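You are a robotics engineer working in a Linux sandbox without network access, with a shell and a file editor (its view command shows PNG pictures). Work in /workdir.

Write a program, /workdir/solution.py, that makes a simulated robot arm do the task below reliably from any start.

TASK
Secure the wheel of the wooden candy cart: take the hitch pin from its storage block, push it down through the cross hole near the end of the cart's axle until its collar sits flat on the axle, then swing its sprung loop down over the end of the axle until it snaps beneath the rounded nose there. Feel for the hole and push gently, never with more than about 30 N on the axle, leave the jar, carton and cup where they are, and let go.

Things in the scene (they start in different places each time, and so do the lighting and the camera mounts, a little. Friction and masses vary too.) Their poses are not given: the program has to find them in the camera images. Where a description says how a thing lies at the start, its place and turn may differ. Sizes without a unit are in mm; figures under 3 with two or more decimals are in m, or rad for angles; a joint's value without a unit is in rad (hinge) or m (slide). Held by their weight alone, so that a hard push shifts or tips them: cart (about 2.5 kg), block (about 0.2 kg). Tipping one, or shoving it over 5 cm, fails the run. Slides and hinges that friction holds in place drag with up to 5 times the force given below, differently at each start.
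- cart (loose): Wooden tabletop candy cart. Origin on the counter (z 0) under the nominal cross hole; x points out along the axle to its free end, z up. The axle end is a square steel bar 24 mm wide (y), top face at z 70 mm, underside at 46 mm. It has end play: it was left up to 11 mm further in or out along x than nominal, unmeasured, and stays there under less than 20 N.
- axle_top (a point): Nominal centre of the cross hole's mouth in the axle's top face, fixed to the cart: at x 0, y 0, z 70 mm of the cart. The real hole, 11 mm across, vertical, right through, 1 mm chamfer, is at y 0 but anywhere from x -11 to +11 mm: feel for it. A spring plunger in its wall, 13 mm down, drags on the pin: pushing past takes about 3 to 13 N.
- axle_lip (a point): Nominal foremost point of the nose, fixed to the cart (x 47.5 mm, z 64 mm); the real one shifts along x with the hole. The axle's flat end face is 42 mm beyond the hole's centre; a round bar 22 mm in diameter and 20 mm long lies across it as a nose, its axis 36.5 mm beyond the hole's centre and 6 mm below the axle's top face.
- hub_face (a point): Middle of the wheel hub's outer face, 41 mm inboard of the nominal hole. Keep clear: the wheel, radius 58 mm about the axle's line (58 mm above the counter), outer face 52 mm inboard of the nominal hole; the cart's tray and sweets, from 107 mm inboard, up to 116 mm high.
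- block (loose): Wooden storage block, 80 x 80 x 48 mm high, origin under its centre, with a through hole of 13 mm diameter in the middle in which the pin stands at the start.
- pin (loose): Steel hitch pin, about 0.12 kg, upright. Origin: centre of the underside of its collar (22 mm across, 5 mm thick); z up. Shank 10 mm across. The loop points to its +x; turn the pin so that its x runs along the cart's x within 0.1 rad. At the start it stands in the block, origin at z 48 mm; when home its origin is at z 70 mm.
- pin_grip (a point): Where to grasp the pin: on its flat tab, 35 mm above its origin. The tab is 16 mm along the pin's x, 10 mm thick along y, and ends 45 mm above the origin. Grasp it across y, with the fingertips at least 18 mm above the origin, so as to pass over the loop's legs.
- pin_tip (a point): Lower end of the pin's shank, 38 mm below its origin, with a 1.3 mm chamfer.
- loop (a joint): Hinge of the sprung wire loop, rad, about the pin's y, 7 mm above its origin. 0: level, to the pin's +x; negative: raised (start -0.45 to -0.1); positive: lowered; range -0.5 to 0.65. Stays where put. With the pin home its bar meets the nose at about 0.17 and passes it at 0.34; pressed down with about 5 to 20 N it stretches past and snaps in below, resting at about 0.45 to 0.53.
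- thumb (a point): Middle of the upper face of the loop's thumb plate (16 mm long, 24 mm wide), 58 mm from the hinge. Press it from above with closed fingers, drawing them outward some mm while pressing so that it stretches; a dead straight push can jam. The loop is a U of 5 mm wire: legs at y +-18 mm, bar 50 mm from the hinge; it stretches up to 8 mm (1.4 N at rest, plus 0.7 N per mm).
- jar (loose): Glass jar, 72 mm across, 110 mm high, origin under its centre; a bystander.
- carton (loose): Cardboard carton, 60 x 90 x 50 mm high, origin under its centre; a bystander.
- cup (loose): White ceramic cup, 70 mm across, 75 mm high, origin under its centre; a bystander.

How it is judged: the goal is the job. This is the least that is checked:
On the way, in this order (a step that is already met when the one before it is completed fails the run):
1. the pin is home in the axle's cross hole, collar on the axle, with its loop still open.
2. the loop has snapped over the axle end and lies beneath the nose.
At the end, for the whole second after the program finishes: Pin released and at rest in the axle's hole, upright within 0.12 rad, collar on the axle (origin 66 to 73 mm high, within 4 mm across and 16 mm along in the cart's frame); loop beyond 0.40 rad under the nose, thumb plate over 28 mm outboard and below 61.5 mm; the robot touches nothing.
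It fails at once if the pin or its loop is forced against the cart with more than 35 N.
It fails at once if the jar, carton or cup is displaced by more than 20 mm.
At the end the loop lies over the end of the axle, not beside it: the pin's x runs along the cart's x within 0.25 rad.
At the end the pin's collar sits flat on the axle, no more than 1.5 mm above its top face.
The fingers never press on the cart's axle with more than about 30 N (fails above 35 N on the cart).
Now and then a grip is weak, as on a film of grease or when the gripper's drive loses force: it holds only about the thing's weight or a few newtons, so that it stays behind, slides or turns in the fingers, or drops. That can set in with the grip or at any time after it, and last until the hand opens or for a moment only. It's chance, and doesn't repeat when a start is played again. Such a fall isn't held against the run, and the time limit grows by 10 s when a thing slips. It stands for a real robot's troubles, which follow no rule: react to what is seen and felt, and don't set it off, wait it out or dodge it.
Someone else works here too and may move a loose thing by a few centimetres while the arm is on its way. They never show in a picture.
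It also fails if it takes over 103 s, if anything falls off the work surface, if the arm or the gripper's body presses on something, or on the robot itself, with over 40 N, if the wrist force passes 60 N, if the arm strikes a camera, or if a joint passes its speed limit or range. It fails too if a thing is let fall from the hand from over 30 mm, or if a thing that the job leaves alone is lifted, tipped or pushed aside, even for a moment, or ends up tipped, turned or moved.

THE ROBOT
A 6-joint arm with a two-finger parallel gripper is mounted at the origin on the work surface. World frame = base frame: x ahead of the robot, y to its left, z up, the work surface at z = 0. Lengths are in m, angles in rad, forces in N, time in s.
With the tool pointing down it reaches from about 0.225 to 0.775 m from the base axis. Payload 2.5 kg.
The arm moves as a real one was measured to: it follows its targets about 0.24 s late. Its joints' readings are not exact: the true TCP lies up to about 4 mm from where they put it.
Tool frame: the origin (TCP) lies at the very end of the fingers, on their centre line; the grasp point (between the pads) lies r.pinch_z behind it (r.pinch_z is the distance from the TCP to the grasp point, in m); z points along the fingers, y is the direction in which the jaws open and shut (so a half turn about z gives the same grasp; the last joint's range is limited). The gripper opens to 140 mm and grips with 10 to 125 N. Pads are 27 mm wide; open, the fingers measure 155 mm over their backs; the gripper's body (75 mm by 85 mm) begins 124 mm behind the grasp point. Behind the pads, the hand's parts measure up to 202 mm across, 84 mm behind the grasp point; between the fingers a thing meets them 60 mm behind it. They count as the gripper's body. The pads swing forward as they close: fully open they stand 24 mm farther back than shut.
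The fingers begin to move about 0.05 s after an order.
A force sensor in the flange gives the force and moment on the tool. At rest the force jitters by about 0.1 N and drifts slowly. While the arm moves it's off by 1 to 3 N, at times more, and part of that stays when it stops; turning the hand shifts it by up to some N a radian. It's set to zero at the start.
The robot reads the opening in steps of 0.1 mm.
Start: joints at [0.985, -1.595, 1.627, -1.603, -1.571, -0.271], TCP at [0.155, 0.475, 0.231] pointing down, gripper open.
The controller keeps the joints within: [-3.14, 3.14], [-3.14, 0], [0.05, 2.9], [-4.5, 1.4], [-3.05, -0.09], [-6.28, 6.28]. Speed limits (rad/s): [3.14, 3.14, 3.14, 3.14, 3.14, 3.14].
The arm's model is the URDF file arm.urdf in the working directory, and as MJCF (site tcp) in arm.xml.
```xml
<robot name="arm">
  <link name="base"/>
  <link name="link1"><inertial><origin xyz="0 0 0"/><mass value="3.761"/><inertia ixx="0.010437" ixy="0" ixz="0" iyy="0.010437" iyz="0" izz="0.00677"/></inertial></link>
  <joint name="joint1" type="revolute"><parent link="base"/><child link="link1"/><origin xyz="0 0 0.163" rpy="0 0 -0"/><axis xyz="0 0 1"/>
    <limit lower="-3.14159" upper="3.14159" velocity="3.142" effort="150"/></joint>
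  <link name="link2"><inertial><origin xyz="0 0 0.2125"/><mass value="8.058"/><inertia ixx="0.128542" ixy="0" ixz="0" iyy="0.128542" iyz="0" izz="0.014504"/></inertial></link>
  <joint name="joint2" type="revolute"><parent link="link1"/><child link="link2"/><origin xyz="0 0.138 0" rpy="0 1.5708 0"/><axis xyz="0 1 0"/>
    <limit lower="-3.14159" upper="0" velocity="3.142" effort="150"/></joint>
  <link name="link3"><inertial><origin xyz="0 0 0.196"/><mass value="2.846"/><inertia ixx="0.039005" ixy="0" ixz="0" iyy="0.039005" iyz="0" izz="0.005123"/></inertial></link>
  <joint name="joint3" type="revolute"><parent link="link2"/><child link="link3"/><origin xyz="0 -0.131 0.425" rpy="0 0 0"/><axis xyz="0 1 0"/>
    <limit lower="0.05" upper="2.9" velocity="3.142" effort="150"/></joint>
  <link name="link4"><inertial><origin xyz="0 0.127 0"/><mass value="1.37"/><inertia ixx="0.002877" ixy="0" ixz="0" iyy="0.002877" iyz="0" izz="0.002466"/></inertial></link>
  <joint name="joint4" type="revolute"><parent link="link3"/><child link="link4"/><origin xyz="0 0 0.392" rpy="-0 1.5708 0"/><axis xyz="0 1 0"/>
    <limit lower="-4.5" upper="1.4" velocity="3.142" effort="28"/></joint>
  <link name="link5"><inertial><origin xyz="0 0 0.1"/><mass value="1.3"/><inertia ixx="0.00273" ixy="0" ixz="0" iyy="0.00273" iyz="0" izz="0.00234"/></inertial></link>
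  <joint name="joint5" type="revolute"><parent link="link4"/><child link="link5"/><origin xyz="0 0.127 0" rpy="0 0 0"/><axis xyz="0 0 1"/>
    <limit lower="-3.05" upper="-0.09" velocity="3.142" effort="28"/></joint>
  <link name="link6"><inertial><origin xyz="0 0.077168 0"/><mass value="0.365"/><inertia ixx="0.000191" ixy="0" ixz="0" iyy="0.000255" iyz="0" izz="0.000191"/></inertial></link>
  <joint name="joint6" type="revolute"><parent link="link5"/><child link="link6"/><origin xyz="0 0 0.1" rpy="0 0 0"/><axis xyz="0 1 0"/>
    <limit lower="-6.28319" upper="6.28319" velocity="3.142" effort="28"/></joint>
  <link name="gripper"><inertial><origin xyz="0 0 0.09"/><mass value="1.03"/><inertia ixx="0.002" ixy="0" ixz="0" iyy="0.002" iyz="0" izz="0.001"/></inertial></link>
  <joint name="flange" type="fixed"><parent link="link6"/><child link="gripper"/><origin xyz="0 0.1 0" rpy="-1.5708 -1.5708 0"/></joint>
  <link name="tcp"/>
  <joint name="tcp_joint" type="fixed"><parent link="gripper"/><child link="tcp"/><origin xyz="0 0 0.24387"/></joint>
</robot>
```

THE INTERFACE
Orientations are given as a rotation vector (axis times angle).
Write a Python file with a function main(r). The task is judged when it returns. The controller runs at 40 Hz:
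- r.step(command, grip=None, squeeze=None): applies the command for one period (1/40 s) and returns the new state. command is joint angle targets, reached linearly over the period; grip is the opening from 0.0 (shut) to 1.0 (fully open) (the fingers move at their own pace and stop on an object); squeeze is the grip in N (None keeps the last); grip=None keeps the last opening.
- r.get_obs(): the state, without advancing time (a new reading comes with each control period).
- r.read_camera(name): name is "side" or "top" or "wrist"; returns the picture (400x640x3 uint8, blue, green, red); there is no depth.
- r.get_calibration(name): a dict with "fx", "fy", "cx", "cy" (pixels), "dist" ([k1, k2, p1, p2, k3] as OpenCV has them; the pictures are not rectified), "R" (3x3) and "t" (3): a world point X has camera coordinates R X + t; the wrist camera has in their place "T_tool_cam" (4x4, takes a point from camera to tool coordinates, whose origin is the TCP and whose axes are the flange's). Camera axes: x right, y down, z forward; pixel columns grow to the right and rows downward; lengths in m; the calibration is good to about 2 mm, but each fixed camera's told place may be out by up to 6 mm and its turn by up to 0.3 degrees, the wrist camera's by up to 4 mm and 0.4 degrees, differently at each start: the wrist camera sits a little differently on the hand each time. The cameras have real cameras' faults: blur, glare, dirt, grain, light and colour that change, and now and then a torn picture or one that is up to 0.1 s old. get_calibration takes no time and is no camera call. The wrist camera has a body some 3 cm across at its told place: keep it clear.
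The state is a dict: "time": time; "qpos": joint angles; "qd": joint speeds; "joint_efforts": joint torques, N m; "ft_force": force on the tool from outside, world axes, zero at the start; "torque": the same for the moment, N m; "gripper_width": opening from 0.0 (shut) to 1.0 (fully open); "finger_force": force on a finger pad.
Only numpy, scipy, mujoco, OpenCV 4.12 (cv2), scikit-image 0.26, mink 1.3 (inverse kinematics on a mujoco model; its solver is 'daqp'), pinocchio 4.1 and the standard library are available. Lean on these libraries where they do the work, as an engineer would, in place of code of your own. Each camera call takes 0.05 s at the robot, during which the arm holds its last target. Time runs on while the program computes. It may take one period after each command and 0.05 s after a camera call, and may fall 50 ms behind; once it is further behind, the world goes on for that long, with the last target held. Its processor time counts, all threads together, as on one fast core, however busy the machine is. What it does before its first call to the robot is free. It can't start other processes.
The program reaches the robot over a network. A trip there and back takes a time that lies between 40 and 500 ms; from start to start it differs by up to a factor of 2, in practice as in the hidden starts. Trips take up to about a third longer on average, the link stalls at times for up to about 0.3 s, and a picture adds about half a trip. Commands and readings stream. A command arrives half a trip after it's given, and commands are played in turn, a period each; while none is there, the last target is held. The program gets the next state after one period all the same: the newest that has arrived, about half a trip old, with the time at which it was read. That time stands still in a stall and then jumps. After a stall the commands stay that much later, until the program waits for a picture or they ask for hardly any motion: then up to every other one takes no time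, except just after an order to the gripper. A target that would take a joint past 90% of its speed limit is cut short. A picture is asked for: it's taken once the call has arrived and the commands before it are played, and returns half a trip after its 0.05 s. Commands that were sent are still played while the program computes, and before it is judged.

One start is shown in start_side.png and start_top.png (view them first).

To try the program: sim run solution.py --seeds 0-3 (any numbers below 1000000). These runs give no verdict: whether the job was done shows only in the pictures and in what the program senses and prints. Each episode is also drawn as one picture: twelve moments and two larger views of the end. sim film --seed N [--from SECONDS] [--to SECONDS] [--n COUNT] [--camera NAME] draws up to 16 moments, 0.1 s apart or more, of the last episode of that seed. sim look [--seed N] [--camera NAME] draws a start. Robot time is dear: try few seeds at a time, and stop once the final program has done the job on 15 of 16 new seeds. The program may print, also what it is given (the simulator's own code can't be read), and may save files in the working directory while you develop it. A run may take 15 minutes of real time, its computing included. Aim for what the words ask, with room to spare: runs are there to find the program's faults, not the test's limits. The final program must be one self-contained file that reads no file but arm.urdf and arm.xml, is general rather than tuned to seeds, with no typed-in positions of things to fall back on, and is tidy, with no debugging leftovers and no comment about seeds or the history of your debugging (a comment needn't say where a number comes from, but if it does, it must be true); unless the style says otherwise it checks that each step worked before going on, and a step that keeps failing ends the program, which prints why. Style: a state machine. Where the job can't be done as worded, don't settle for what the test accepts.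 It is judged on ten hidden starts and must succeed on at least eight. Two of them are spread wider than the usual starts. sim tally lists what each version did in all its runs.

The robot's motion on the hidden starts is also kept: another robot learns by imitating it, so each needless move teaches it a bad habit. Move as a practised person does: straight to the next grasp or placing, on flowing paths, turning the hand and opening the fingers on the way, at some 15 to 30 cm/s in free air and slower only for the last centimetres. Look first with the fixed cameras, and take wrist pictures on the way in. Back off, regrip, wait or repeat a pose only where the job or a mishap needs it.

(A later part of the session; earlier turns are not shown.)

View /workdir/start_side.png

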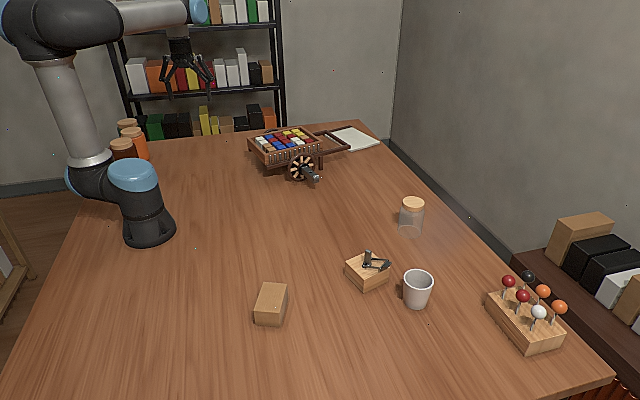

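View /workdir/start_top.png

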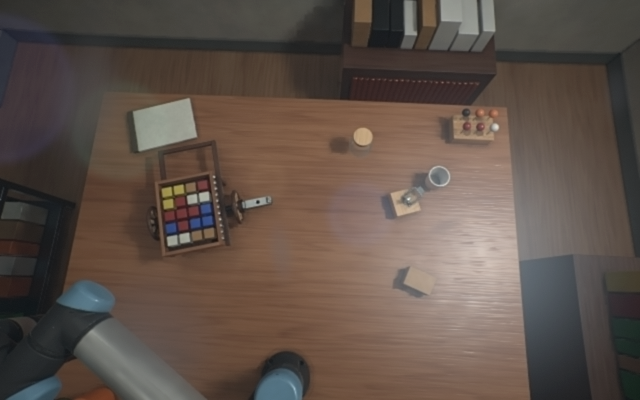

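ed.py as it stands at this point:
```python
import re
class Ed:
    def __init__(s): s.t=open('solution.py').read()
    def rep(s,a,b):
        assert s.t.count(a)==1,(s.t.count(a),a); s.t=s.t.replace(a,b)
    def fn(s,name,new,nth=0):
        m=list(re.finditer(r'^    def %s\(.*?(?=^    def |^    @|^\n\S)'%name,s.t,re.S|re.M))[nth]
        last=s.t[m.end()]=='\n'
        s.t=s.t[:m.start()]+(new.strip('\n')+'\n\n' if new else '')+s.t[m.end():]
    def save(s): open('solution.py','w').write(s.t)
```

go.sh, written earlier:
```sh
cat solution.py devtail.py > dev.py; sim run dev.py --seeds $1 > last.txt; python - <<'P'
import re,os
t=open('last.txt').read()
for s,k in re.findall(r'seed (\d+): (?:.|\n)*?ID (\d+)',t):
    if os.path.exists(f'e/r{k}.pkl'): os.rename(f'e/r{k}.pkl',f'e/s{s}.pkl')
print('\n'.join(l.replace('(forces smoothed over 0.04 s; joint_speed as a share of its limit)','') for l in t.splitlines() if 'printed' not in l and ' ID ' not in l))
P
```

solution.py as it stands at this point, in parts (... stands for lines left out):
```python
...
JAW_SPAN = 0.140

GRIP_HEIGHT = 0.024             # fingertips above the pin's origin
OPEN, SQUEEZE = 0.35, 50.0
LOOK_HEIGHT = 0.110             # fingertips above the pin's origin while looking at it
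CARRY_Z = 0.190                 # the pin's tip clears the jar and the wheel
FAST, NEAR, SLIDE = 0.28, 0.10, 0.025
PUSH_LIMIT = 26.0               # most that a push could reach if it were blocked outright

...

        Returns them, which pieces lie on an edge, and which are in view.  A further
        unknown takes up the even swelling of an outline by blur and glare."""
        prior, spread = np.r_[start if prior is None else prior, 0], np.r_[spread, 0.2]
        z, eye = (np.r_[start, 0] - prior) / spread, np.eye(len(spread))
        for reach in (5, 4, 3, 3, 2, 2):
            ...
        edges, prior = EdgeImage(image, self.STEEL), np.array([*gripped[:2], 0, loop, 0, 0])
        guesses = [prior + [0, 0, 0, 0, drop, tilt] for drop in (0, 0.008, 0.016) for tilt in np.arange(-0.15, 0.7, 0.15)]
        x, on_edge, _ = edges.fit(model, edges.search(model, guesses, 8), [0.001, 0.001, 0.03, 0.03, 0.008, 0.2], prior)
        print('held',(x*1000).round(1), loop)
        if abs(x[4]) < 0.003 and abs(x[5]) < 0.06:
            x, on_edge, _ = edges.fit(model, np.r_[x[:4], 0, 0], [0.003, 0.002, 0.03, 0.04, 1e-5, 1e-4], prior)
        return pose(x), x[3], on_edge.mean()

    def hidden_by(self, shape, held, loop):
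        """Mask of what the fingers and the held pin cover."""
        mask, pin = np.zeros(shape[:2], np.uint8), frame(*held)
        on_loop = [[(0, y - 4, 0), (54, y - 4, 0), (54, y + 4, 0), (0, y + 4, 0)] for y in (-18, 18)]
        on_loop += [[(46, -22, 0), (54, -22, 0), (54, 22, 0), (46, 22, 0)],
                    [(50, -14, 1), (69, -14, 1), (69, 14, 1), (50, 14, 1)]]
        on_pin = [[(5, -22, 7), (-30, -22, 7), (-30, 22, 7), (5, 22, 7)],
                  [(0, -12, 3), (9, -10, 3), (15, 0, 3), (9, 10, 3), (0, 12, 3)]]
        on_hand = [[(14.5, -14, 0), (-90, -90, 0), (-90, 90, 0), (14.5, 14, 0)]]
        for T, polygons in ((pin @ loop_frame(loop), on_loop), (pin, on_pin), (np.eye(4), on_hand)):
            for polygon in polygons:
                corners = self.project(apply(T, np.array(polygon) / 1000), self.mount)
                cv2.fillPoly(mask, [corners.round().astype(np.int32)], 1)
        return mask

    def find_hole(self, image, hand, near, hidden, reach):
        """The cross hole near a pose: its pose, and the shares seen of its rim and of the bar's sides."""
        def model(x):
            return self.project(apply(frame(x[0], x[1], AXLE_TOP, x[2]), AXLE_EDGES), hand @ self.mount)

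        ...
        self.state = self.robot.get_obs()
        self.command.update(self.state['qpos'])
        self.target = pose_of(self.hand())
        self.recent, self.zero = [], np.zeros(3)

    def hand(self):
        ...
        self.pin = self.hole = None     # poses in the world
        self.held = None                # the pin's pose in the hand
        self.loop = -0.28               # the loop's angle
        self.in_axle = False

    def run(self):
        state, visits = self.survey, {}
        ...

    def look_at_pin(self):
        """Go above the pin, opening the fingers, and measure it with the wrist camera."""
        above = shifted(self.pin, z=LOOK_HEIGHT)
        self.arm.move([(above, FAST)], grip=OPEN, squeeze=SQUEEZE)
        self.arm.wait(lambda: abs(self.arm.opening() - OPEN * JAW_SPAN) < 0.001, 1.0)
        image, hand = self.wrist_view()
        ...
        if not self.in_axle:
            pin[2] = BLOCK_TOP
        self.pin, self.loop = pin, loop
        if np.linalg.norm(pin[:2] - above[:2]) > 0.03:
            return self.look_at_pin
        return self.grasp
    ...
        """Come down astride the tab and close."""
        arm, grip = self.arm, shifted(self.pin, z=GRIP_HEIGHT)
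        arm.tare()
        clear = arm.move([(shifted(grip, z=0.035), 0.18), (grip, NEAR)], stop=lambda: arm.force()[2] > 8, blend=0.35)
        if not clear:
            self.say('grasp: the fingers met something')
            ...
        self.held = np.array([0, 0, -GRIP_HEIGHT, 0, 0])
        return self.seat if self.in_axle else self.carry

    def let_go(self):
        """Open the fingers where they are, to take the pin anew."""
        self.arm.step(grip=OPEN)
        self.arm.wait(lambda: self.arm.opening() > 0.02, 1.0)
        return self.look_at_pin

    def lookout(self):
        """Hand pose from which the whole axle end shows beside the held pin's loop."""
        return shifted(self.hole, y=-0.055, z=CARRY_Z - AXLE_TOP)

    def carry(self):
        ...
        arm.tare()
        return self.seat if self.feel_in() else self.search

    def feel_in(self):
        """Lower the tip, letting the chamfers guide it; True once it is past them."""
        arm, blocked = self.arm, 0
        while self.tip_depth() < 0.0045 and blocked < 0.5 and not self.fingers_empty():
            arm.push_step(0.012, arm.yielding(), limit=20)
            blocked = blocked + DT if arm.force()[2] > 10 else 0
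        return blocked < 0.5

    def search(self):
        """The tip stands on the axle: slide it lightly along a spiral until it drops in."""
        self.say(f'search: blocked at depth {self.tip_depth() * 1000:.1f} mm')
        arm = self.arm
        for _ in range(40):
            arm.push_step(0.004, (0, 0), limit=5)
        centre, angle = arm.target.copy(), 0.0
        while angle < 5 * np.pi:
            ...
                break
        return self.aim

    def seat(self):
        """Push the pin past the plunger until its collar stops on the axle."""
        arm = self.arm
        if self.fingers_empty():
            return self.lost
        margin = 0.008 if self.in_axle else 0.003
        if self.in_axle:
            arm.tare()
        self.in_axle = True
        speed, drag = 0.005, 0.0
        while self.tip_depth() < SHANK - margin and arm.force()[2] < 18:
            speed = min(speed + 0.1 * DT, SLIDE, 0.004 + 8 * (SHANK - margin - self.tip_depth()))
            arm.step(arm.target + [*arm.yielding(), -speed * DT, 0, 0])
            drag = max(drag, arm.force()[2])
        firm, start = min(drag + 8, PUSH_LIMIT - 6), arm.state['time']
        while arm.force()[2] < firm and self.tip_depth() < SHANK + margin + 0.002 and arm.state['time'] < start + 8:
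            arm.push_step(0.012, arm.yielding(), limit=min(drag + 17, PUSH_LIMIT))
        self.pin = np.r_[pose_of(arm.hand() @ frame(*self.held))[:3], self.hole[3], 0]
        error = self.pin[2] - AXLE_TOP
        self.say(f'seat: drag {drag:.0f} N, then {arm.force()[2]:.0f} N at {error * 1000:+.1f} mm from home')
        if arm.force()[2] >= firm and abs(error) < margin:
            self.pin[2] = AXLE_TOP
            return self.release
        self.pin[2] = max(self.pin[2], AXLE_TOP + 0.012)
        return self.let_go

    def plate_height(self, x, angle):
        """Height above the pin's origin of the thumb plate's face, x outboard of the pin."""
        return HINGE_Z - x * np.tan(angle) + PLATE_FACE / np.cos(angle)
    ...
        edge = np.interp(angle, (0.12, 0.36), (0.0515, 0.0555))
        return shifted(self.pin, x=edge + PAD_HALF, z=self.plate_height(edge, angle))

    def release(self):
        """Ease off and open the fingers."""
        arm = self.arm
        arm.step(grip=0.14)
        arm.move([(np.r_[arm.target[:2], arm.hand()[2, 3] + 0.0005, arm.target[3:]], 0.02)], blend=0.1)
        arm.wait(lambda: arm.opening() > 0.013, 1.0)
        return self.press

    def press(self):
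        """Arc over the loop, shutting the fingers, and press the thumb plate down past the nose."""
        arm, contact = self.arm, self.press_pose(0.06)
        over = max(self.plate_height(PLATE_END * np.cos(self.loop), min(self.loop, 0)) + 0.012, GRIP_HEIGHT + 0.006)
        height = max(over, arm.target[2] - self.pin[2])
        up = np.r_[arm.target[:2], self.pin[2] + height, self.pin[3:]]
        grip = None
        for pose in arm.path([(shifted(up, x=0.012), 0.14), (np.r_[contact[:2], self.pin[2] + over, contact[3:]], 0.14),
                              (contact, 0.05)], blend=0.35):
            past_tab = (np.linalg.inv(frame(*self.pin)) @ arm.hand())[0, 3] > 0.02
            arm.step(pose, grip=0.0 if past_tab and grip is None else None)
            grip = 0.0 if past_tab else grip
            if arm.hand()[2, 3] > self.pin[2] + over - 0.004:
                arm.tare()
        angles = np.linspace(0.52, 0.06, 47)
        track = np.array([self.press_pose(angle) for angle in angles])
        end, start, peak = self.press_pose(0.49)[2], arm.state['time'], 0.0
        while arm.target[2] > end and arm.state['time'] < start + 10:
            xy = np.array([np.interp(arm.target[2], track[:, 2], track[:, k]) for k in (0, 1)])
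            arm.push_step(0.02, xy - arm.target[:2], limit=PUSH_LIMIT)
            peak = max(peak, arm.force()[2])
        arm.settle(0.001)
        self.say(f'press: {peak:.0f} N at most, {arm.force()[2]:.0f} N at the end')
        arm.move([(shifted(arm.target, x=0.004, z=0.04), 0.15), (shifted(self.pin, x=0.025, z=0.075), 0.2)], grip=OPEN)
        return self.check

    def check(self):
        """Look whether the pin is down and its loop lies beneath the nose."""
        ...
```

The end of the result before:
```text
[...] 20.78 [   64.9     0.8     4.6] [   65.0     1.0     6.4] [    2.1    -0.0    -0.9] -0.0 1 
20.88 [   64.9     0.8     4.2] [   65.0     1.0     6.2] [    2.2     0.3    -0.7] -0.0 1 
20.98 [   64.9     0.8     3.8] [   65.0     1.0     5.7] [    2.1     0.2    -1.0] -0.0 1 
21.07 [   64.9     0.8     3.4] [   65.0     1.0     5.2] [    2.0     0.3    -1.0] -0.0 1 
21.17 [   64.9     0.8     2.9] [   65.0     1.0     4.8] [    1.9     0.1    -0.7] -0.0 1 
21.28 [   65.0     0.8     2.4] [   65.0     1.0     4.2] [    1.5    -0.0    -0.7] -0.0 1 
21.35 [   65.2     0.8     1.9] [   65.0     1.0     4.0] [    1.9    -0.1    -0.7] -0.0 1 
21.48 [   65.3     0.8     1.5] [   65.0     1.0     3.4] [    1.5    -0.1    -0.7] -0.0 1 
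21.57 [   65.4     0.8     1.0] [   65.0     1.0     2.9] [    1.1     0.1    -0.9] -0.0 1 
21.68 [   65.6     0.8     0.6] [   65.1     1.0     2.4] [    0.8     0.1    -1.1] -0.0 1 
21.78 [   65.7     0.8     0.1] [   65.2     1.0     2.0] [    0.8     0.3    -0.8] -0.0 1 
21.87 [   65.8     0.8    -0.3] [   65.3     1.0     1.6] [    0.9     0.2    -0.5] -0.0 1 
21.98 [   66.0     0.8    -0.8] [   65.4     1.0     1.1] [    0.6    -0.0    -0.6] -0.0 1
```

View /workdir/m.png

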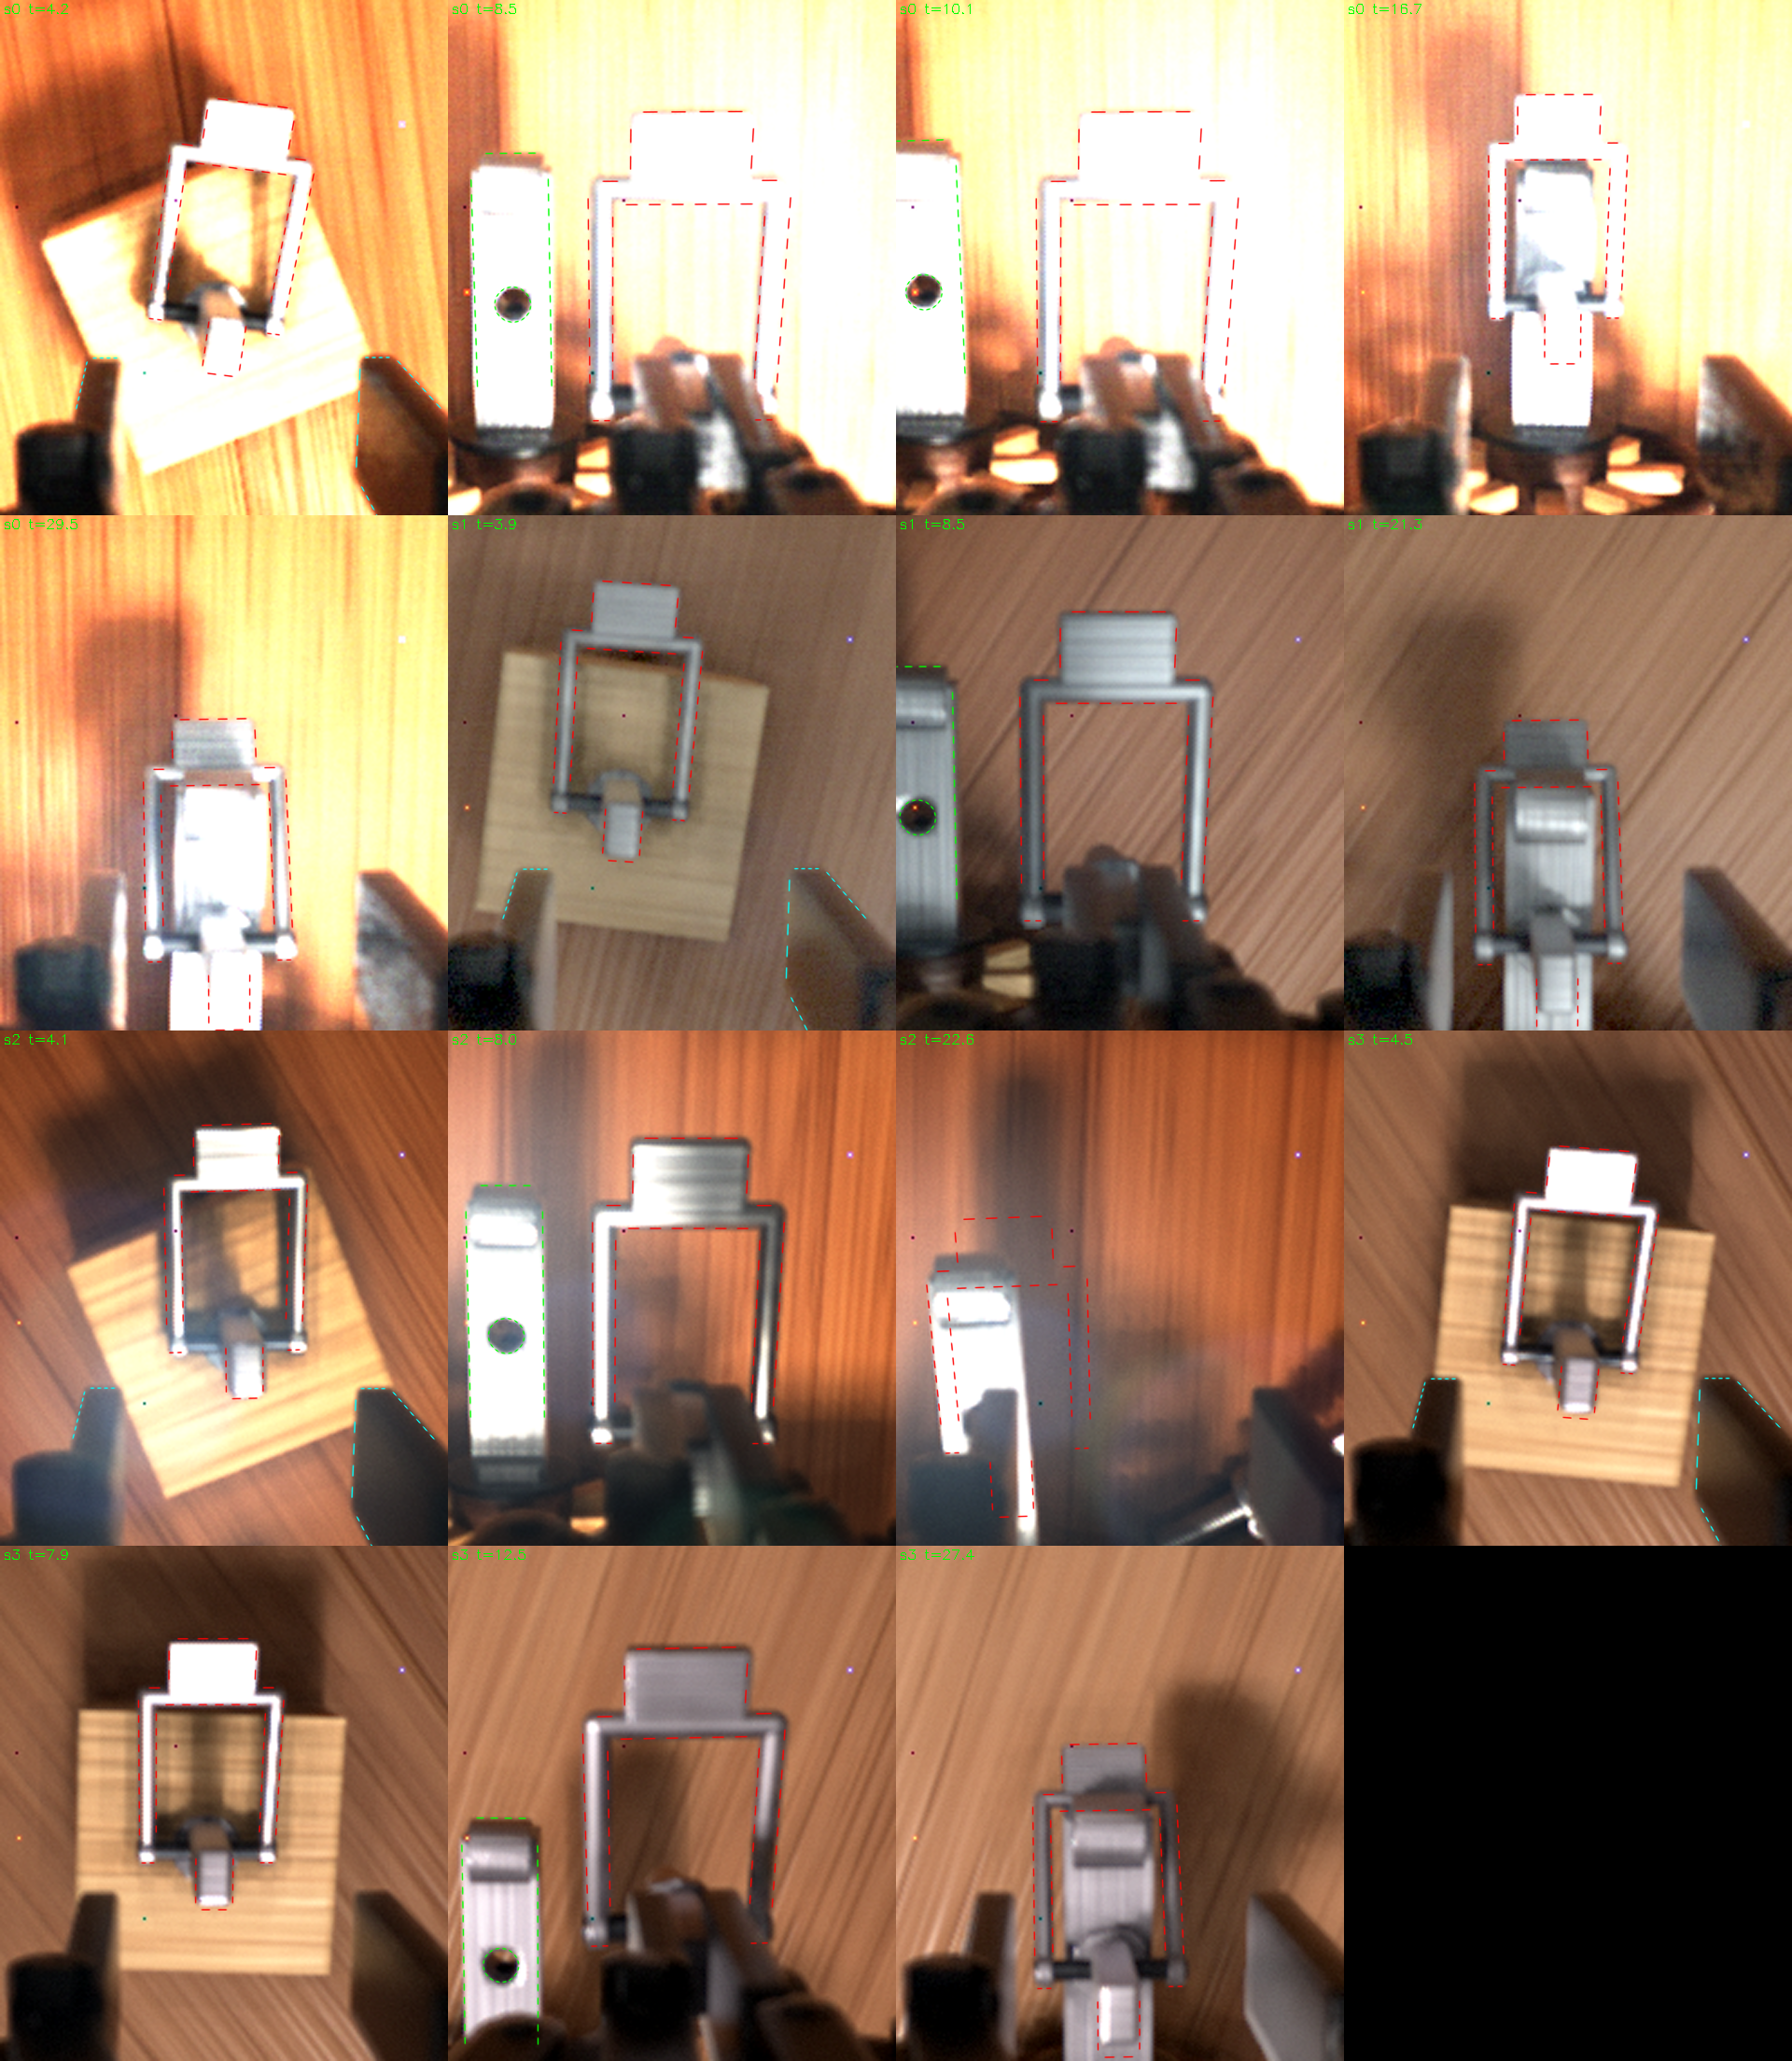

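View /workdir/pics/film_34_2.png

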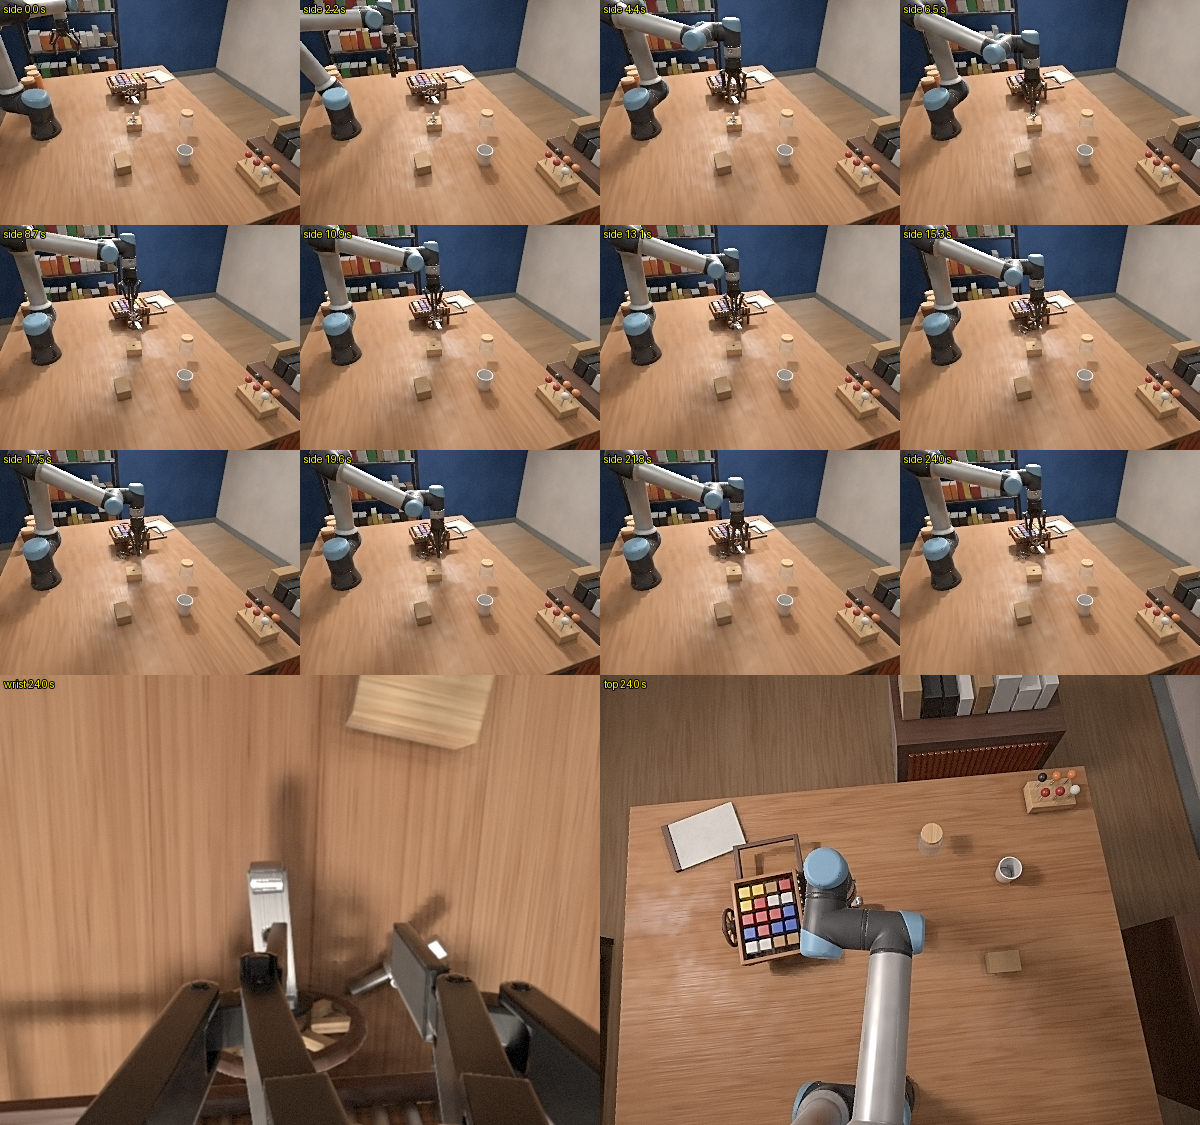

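```bash
cd /workdir; python - <<'E'
from ed import *
e=Ed()
e.rep("LOOK_HEIGHT = 0.110 ","LOOK_HEIGHT = 0.070 ")
e.rep("FAST, NEAR, SLIDE = 0.28, 0.10, 0.025","FAST, NEAR = 0.28, 0.10")
e.rep("OPEN, SQUEEZE = 0.35, 50.0","OPEN, AJAR, SQUEEZE = 0.35, 0.10, 50.0")
e.rep("np.r_[spread, 0.2]","np.r_[spread, 0.4]")
e.rep('''        print('held',(x*1000).round(1), loop)
        if abs(x[4]) < 0.003 and abs(x[5]) < 0.06:''','''        print('held',(x*1000).round(1), loop)
        if x[4] < 0.004 and abs(x[5]) < 0.1:''')
e.fn('hidden_by','''
    def hidden_by(self, shape, held, loop):
        """Mask of what the fingers and the held pin cover."""
        mask, pin = np.zeros(shape[:2], np.uint8), frame(*held)
        on_loop = [[(0, y - 4, 0), (54, y - 4, 0), (54, y + 4, 0), (0, y + 4, 0)] for y in (-18, 18)]
        on_loop += [[(46, -22, 0), (54, -22, 0), (54, 22, 0), (46, 22, 0)],
                    [(50, -14, 1), (69, -14, 1), (69, 14, 1), (50, 14, 1)]]
        on_pin = [[(4, -22, 7), (-30, -22, 7), (-30, 22, 7), (4, 22, 7)]]
        on_pin += [[(r * np.cos(a), r * np.sin(a), z) for a in np.arange(0, 6.2, 0.4)] for r, z in ((12, 0), (5.5, -37))]
        on_hand = [[(14.5, -14, 0), (-14, -14, 0), (-14, 14, 0), (14.5, 14, 0)],
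                   [(14, -24, 50), (-40, -24, 50), (-40, 24, 50), (14, 24, 50)],
                   [(14, -45, 80), (-40, -70, 80), (-40, 70, 80), (14, 45, 80)]]
        for T, polygons in ((pin @ loop_frame(loop), on_loop), (pin, on_pin), (np.eye(4), on_hand)):
            for polygon in polygons:
                corners = self.project(apply(T, np.array(polygon) / 1000), self.mount)
                cv2.fillPoly(mask, [corners.round().astype(np.int32)], 1)
        return mask
''')
e.fn('find_hole','''
    def find_hole(self, image, hand, near, hidden, close_up=False):
        """The cross hole near a pose: its pose, and the shares seen of its rim and of the bar's sides.

        Close up, the pin covers all but the front of the rim, so the hole must be where expected."""
        def model(x):
            return self.project(apply(frame(x[0], x[1], AXLE_TOP, x[2]), AXLE_EDGES), hand @ self.mount)

        edges, rim, start = EdgeImage(image, self.AXLE, hidden), len(HOLE_EDGES), near[[0, 1, 3]]
        if close_up:
            x, on_edge, seen = edges.fit(model, start, [0.001, 0.001, 0.01])
        else:
            start = edges.search(model, [start + [0, 0, turn] for turn in (0, -0.1, 0.1, -0.2, 0.2)], 90)
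            x, on_edge, seen = edges.fit(model, start, [0.01, 0.01, 0.1])
        return (np.array([x[0], x[1], AXLE_TOP, x[2], 0]),
                on_edge[:rim].sum() / (max(3, seen[:rim].sum()) if close_up else rim),
                on_edge[rim:].sum() / max(10, seen[rim:].sum()))
''',1)
e.fn('push_step','''
    def push_step(self, speed, limit, free_to=np.inf, sideways=(0, 0)):
        """One period of pushing down: freely as far as the height free_to, then as the force limit allows."""
        room, force = self.room_to_push(limit), self.force()[2]
        if force < 0.6 * limit:
            room = max(room, self.target[2] - free_to)
        fastest = min(speed, max(self.descent, 0.004) + 0.12 * DT)
        self.descent = np.clip(0.3 * room / DT, -speed * (force > limit), fastest)
        self.step(self.target + [*sideways, -self.descent * DT, 0, 0])
''')
e.rep("self.recent, self.zero = [], np.zeros(3)","self.recent, self.zero, self.descent = [], np.zeros(3), 0.0")
e.rep("arm.push_step(0.004, (0, 0), limit=5)","arm.push_step(0.004, limit=5)")
e.rep('''        above = shifted(self.pin, z=LOOK_HEIGHT)
        self.arm.move([(above, FAST)], grip''','''        start, above = self.arm.target, shifted(self.pin, z=LOOK_HEIGHT)
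        way = np.linalg.norm((above - start)[:2])
        legs = [(above, FAST)]
        if way > 0.08:
            crest = above + (start - above) * 0.05 / way
            crest[2] = max(crest[2], above[2] + 0.035)
            legs = [(crest, FAST), (above, 0.2)]
        self.arm.move(legs, grip''')
e.rep("above[:2]) > 0.03:","above[:2]) > 0.025:")
e.rep("[(shifted(grip, z=0.035), 0.18), (grip, NEAR)]","[(shifted(grip, z=0.027), 0.15), (grip, NEAR)]")
e.fn('aim','''
    def observe(self, close_up):
        """Measure the held pin and the hole in one picture; returns the hole and the shares seen of it."""
        image, hand = self.wrist_view()
        held, loop, seen = self.camera.find_held_pin(image, np.array([0, 0, -GRIP_HEIGHT]), self.loop)
        if seen > 0.4:
            self.held, self.loop = held, loop
        hidden = self.camera.hidden_by(image.shape, self.held, self.loop)
        hole, rim, sides = self.camera.find_hole(image, hand, self.hole, hidden, close_up)
        self.say(f'seen {seen:.0%} of the pin, {rim:.0%} of the rim, {sides:.0%} of the bar, {((hole-self.hole)*1e3).round(1)} {(self.held*1e3).round(1)}')
        return hole, rim, sides

    def aim(self):
        """Find the hole from the lookout."""
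        arm, goal = self.arm, self.lookout()
        if np.linalg.norm((goal - arm.target)[:3]) > 0.005:
            arm.move([(np.r_[arm.target[:2], (arm.target[2] + goal[2]) / 2, arm.target[3:]], 0.15), (goal, 0.15)], blend=0.3)
        hole, rim, sides = self.observe(close_up=False)
        if self.fingers_empty():
            return self.lost
        if rim < 0.6 and sides < 0.5:
            return self.find_cart
        self.unmoved = np.linalg.norm(hole[:2] - self.hole[:2]) < 0.002 and self.aimed
        self.hole, self.aimed = hole, rim >= 0.6
        return self.approach if self.aimed else self.aim
''')
e.rep("self.in_axle = False\n","self.in_axle = self.aimed = self.unmoved = False\n")
e.fn('enter','''
    def approach(self):
        """Bring the tip just above the mouth and make sure that the hole is still there."""
        mouth = self.hand_for(shifted(self.hole, z=SHANK))
        self.arm.move([(shifted(mouth, z=0.03), 0.18), (shifted(mouth, z=0.012), NEAR)], stop=self.fingers_empty, blend=0.35)
        hole, rim, sides = self.observe(close_up=True)
        if self.fingers_empty():
            return self.lost
        if sides > 0.5 and rim > 0.5 and np.linalg.norm(hole[:2] - self.hole[:2]) < 0.003:
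            self.hole = (self.hole + hole) / 2
        elif not self.unmoved:
            return self.aim
        return self.enter

    def enter(self):
        """Lower the tip into the mouth."""
        arm, mouth = self.arm, self.hand_for(shifted(self.hole, z=SHANK))
        arm.tare()
        arm.move([(shifted(mouth, z=0.008 if self.slipped() else 0.0035), 0.04)], blend=0.2)
        return self.seat if self.feel_in() else self.search

    def slipped(self):
        return abs(self.held[2] + GRIP_HEIGHT) > 0.001 or abs(self.held[4]) > 0.01
''')
e.fn('feel_in','''
    def feel_in(self):
        """Lower the tip, letting the chamfers guide it; True once it is past them."""
        arm, blocked, past = self.arm, 0, 0.008 if self.slipped() else 0.004
        while (self.tip_depth() < past or arm.force()[2] > 6) and blocked < 0.6 and not self.fingers_empty():
            arm.push_step(0.015, limit=22, sideways=arm.yielding())
            blocked = blocked + DT if arm.force()[2] > 13 else 0
            if self.tip_depth() > past + 0.004:
                break
        return blocked < 0.6
''')
e.fn('seat','''
    def seat(self):
        """Push the pin past the plunger until its collar stops on the axle.

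        If the tab slides up between the pads, the fingertips land on the hinge and push it on."""
        arm = self.arm
        if self.fingers_empty():
            return self.lost
        if self.in_axle:
            arm.tare()
        margin = 0.009 if self.in_axle or self.slipped() else 0.0045
        self.in_axle = True
        home, drag, start = arm.target[2] - (SHANK - self.tip_depth()), 0.0, arm.state['time']
        while arm.target[2] > home - 0.019 and arm.state['time'] < start + 12 and not self.fingers_empty():
            short, force = arm.hand()[2, 3] - home, arm.force()[2]
            if short > 0.012:
                drag = max(drag, force)
            elif force > min(drag + 7, PUSH_LIMIT - 7):
                self.say(f'seat: drag {drag:.0f} N, then {force:.0f} N at {short * 1000:+.1f} mm')
                self.pin = np.r_[(arm.hand() @ frame(*self.held))[:2, 3], AXLE_TOP, self.hole[3], 0]
                return self.release
            limit = PUSH_LIMIT if short > 0.012 else min(drag + 18, PUSH_LIMIT)
            arm.push_step(0.028, limit, free_to=home + margin, sideways=arm.yielding())
        self.say('seat: the collar did not come to rest on the axle')
        self.pin = shifted(self.hole, z=0.015)
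        return self.let_go
''')
e.fn('let_go','''
    def let_go(self):
        """Open the fingers a little and lift them off the pin, to take it anew."""
        arm = self.arm
        arm.step(grip=AJAR)
        arm.wait(lambda: arm.state['finger_force'] < 2, 1.0)
        arm.move([(shifted(arm.target, z=0.03), NEAR)], blend=0.2)
        return self.look_at_pin
''')
e.fn('release','''
    def release(self):
        """Ease off and open the fingers just enough to pass between the loop's legs."""
        arm = self.arm
        arm.step(grip=AJAR)
        arm.move([(np.r_[arm.target[:2], arm.hand()[2, 3], arm.target[3:]], 0.03)], blend=0.1)
        if not arm.wait(lambda: arm.opening() > 0.012, 1.5):
            raise Failure('the fingers do not open')
        return self.press
''')
e.fn('press','''
    def press(self):
        """Arc over the loop, shutting the fingers, and press the thumb plate down past the nose."""
        arm, pin = self.arm, self.pin
        track = np.array([self.press_pose(angle) for angle in np.linspace(0.52, 0.04, 49)])
        over = max(self.plate_height(PLATE_END * np.cos(self.loop), min(self.loop, 0)) + 0.012, GRIP_HEIGHT + 0.006)
        up = np.r_[arm.target[:2], max(pin[2] + over, arm.target[2]), pin[3:]]
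        legs = [(shifted(up, x=0.008), 0.14), (np.r_[track[-1, :2], pin[2] + over, pin[3:]], 0.14), (track[-1], 0.06)]
        shut = False
        for pose in arm.path(legs, blend=0.35):
            seen = np.linalg.inv(frame(*pin)) @ arm.hand()
            shutting = seen[0, 3] > 0.02 and not shut
            arm.step(pose, grip=0.0 if shutting else None)
            shut = shut or shutting
            if seen[2, 3] > over - 0.004:
                arm.tare()
        start, peak = arm.state['time'], 0.0
        while arm.target[2] > track[0, 2] + 0.0002 and arm.state['time'] < start + 8:
            xy = np.array([np.interp(arm.target[2], track[:, 2], track[:, k]) for k in (0, 1)])
            arm.push_step(0.016, 20, free_to=track[0, 2], sideways=xy - arm.target[:2])
            peak = max(peak, arm.force()[2])
        arm.settle(0.002)
        self.say(f'press: {peak:.0f} N at most')
        arm.move([(shifted(arm.target, x=0.004, z=0.04), 0.15), (shifted(pin, x=0.025, z=0.075), 0.2)], grip=OPEN)
        return self.check
''')
e.save()
E
bash go.sh 0,2,4,5,6,7
```

```text
seed 0: ran (25.47 s, 0.18 s of it while the program computed)
  peaks : {'wrist_N': 22.62, 'joint_speed': 0.25}
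      0.2 s  survey: cart match 0.66, pin match 0.61
      4.3 s  fingers: 80% of the outline seen
      4.3 s  pin: 87% of the outline seen, loop at -0.28
      5.7 s  grasp: fingers 7.3 mm apart
      6.4 s  the pin has left the fingers
      7.7 s  pin: 78% of the outline seen, loop at -0.29
      9.0 s  grasp: fingers 7.3 mm apart
    held [   0.3    0.5   -5.5 -277.6   -5.5   62.8] -0.28618803447616503
     11.8 s  seen 55% of the pin, 100% of the rim, 88% of the bar, [-9. -1.  0. -7.  0.] [ -0.8  -0.1 -24.   -1.9   0. ]
    held [  -0.3    0.3    0.9 -265.5   -4.9   48.4] -0.2592759753417981
     13.2 s  seen 71% of the pin, 100% of the rim, 100% of the bar, [-0.3  0.3  0.  -2.5  0. ] [ -1.   -0.  -24.    6.1  -0. ]
     18.5 s  seat: drag 3 N, then 13 N at -0.2 mm
     22.4 s  press: 3 N at most
     24.1 s  check: 60% of the pin seen, loop at 0.42
    done: the pin is home and its loop is shut
seed 2: ran (24.01 s, 0.18 s of it while the program computed)
  peaks : {'wrist_N': 19.85, 'joint_speed': 0.27}; upsets: ['cart was moved 19 mm at 8.3 s']
      0.2 s  survey: cart match 0.56, pin match 0.62
      4.2 s  fingers: 90% of the outline seen
      4.2 s  pin: 62% of the outline seen, loop at -0.22
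      5.6 s  grasp: fingers 7.3 mm apart
    held [   0.    -0.3    2.5 -219.2   -1.     4. ] -0.21937761372399522
      7.8 s  seen 78% of the pin, 100% of the rim, 97% of the bar, [-7.1 -0.7  0.  -0.1  0. ] [ -0.   -0.4 -24.    4.3  -0. ]
    held [  -0.6   -0.7   14.2 -238.4    2.8  -81.2] -0.22161040029609377
      9.2 s  seen 60% of the pin, 0% of the rim, 0% of the bar, [-0.2  0.2  0.   1.6  0. ] [  0.3  -0.4 -24.    6.8  -0. ]
    held [   0.5   -0.3    1.1 -229.2   -0.5   21.4] -0.24028150739063928
     10.8 s  seen 78% of the pin, 100% of the rim, 88% of the bar, [16.1 -9.9  0.  -3.   0. ] [  0.1  -0.4 -24.    2.9   0. ]
    held [ 1.000e-01 -3.000e-01 -7.000e-01 -2.218e+02 -1.000e-01  1.220e+01] -0.2235343758942363
     12.3 s  seen 72% of the pin, 75% of the rim, 80% of the bar, [ 1.1  0.4  0.  -0.5  0. ] [ -0.2  -0.3 -24.   -0.5   0. ]
     17.2 s  seat: drag 4 N, then 11 N at +0.4 mm
     21.0 s  press: 1 N at most
     22.7 s  check: 74% of the pin seen, loop at 0.44
    done: the pin is home and its loop is shut
seed 4: ran (21.22 s, 0.19 s of it while the program computed)
  peaks : {'wrist_N': 20.8, 'joint_speed': 0.28}
      0.1 s  survey: cart match 0.68, pin match 0.50
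      4.5 s  fingers: 76% of the outline seen
      4.5 s  pin: 94% of the outline seen, loop at -0.36
      5.8 s  grasp: fingers 7.3 mm apart
    held [-2.000e-01 -2.000e-01 -9.000e-01 -3.646e+02  4.000e-01 -1.900e+01] -0.3576360098382975
      8.7 s  seen 97% of the pin, 100% of the rim, 82% of the bar, [ 8.4  5.7  0.  13.9  0. ] [ -0.3  -0.1 -24.   -3.    0. ]
    held [-1.000e-01 -2.000e-01 -5.000e-01 -3.631e+02 -0.000e+00  3.100e+00] -0.3602783674646734
     10.1 s  seen 97% of the pin, 100% of the rim, 100% of the bar, [-0.2 -0.5  0.  -3.4  0. ] [ -0.2  -0.2 -24.   -0.4   0. ]
     14.4 s  seat: drag 5 N, then 13 N at +0.4 mm
     18.3 s  press: 2 N at most
     19.9 s  check: 78% of the pin seen, loop at 0.45
    done: the pin is home and its loop is shut
seed 5: ran (22.59 s, 0.18 s of it while the program computed)
  peaks : {'wrist_N': 24.73, 'joint_speed': 0.28}
      0.1 s  survey: cart match 0.72, pin match 0.64
      4.8 s  fingers: 86% of the outline seen
      4.8 s  pin: 76% of the outline seen, loop at -0.43
      6.1 s  grasp: fingers 7.3 mm apart
    held [-2.000e-01  3.000e-01 -2.040e+01 -4.353e+02 -2.100e+00  8.620e+01] -0.4318967170072916
      9.1 s  seen 72% of the pin, 100% of the rim, 88% of the bar, [1.1 2.  0.  2.7 0. ] [ -1.9   0.  -24.  -17.1   0. ]
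    held [-9.000e-01  2.000e-01 -2.190e+01 -4.082e+02 -9.000e-01  6.550e+01] -0.3848931480869195
     10.6 s  seen 69% of the pin, 100% of the rim, 70% of the bar, [-0.6  0.1  0.  -0.3  0. ] [ -2.7   0.2 -24.  -22.6   0. ]
     15.7 s  seat: drag 7 N, then 14 N at -0.1 mm
     19.6 s  press: 2 N at most
     21.2 s  check: 74% of the pin seen, loop at 0.40
    done: the pin is home and its loop is shut
seed 6: ran (22.07 s, 0.19 s of it while the program computed)
  peaks : {'wrist_N': 20.05, 'joint_speed': 0.24}
      0.2 s  survey: cart match 0.73, pin match 0.57
      4.5 s  fingers: 83% of the outline seen
      4.5 s  pin: 85% of the outline seen, loop at -0.27
      5.8 s  grasp: fingers 7.3 mm apart
    held [-2.00e-01  1.00e-01 -2.60e+00 -2.79e+02 -2.10e+00  7.00e+00] -0.27297493184361216
      8.6 s  seen 90% of the pin, 88% of the rim, 88% of the bar, [ 2.2 16.1  0.  -6.   0. ] [  0.1  -0.1 -24.    1.5  -0. ]
    held [ 3.000e-01  4.000e-01 -4.700e+00 -3.009e+02 -2.500e+00  4.410e+01] -0.3089860193067723
     10.1 s  seen 83% of the pin, 86% of the rim, 100% of the bar, [-0.3  0.3  0.   4.2  0. ] [  0.4   0.1 -24.    0.6  -0. ]
     15.0 s  seat: drag 4 N, then 11 N at +0.1 mm
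     19.1 s  press: 2 N at most
     20.7 s  check: 74% of the pin seen, loop at 0.43
    done: the pin is home and its loop is shut
seed 7: ran (22.14 s, 0.18 s of it while the program computed)
  peaks : {'wrist_N': 20.86, 'joint_speed': 0.26}
      0.2 s  survey: cart match 0.66, pin match 0.57
      4.3 s  fingers: 80% of the outline seen
      4.3 s  pin: 84% of the outline seen, loop at -0.44
      5.6 s  grasp: fingers 7.3 mm apart
    held [-3.000e-01 -2.000e-01  1.520e+01 -4.497e+02 -6.000e-01  6.000e-01] -0.4438130413092617
      8.0 s  seen 81% of the pin, 94% of the rim, 88% of the bar, [-1.3  7.   0.  10.3  0. ] [ -0.3  -0.2 -24.   14.6  -0. ]
    held [-0.000e+00  1.000e-01  9.700e+00 -4.515e+02 -2.500e+00  2.720e+01] -0.45059432063112104
      9.4 s  seen 72% of the pin, 100% of the rim, 100% of the bar, [ 0.2 -0.3  0.  -3.3  0. ] [ -0.2   0.1 -24.    9.8   0. ]
     15.1 s  seat: drag 3 N, then 11 N at -0.1 mm
     19.1 s  press: 2 N at most
     20.8 s  check: 69% of the pin seen, loop at 0.49
    done: the pin is home and its loop is shut
seed 0 drawn, picture: /workdir/pics/film_40_0.png
seed 2 drawn, picture: /workdir/pics/film_40_2.png
seed 4 drawn, picture: /workdir/pics/film_40_4.png
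seed 5 drawn, picture: /workdir/pics/film_40_5.png
seed 6 drawn, picture: /workdir/pics/film_40_6.png
seed 7 drawn, picture: /workdir/pics/film_40_7.png
6 run
```

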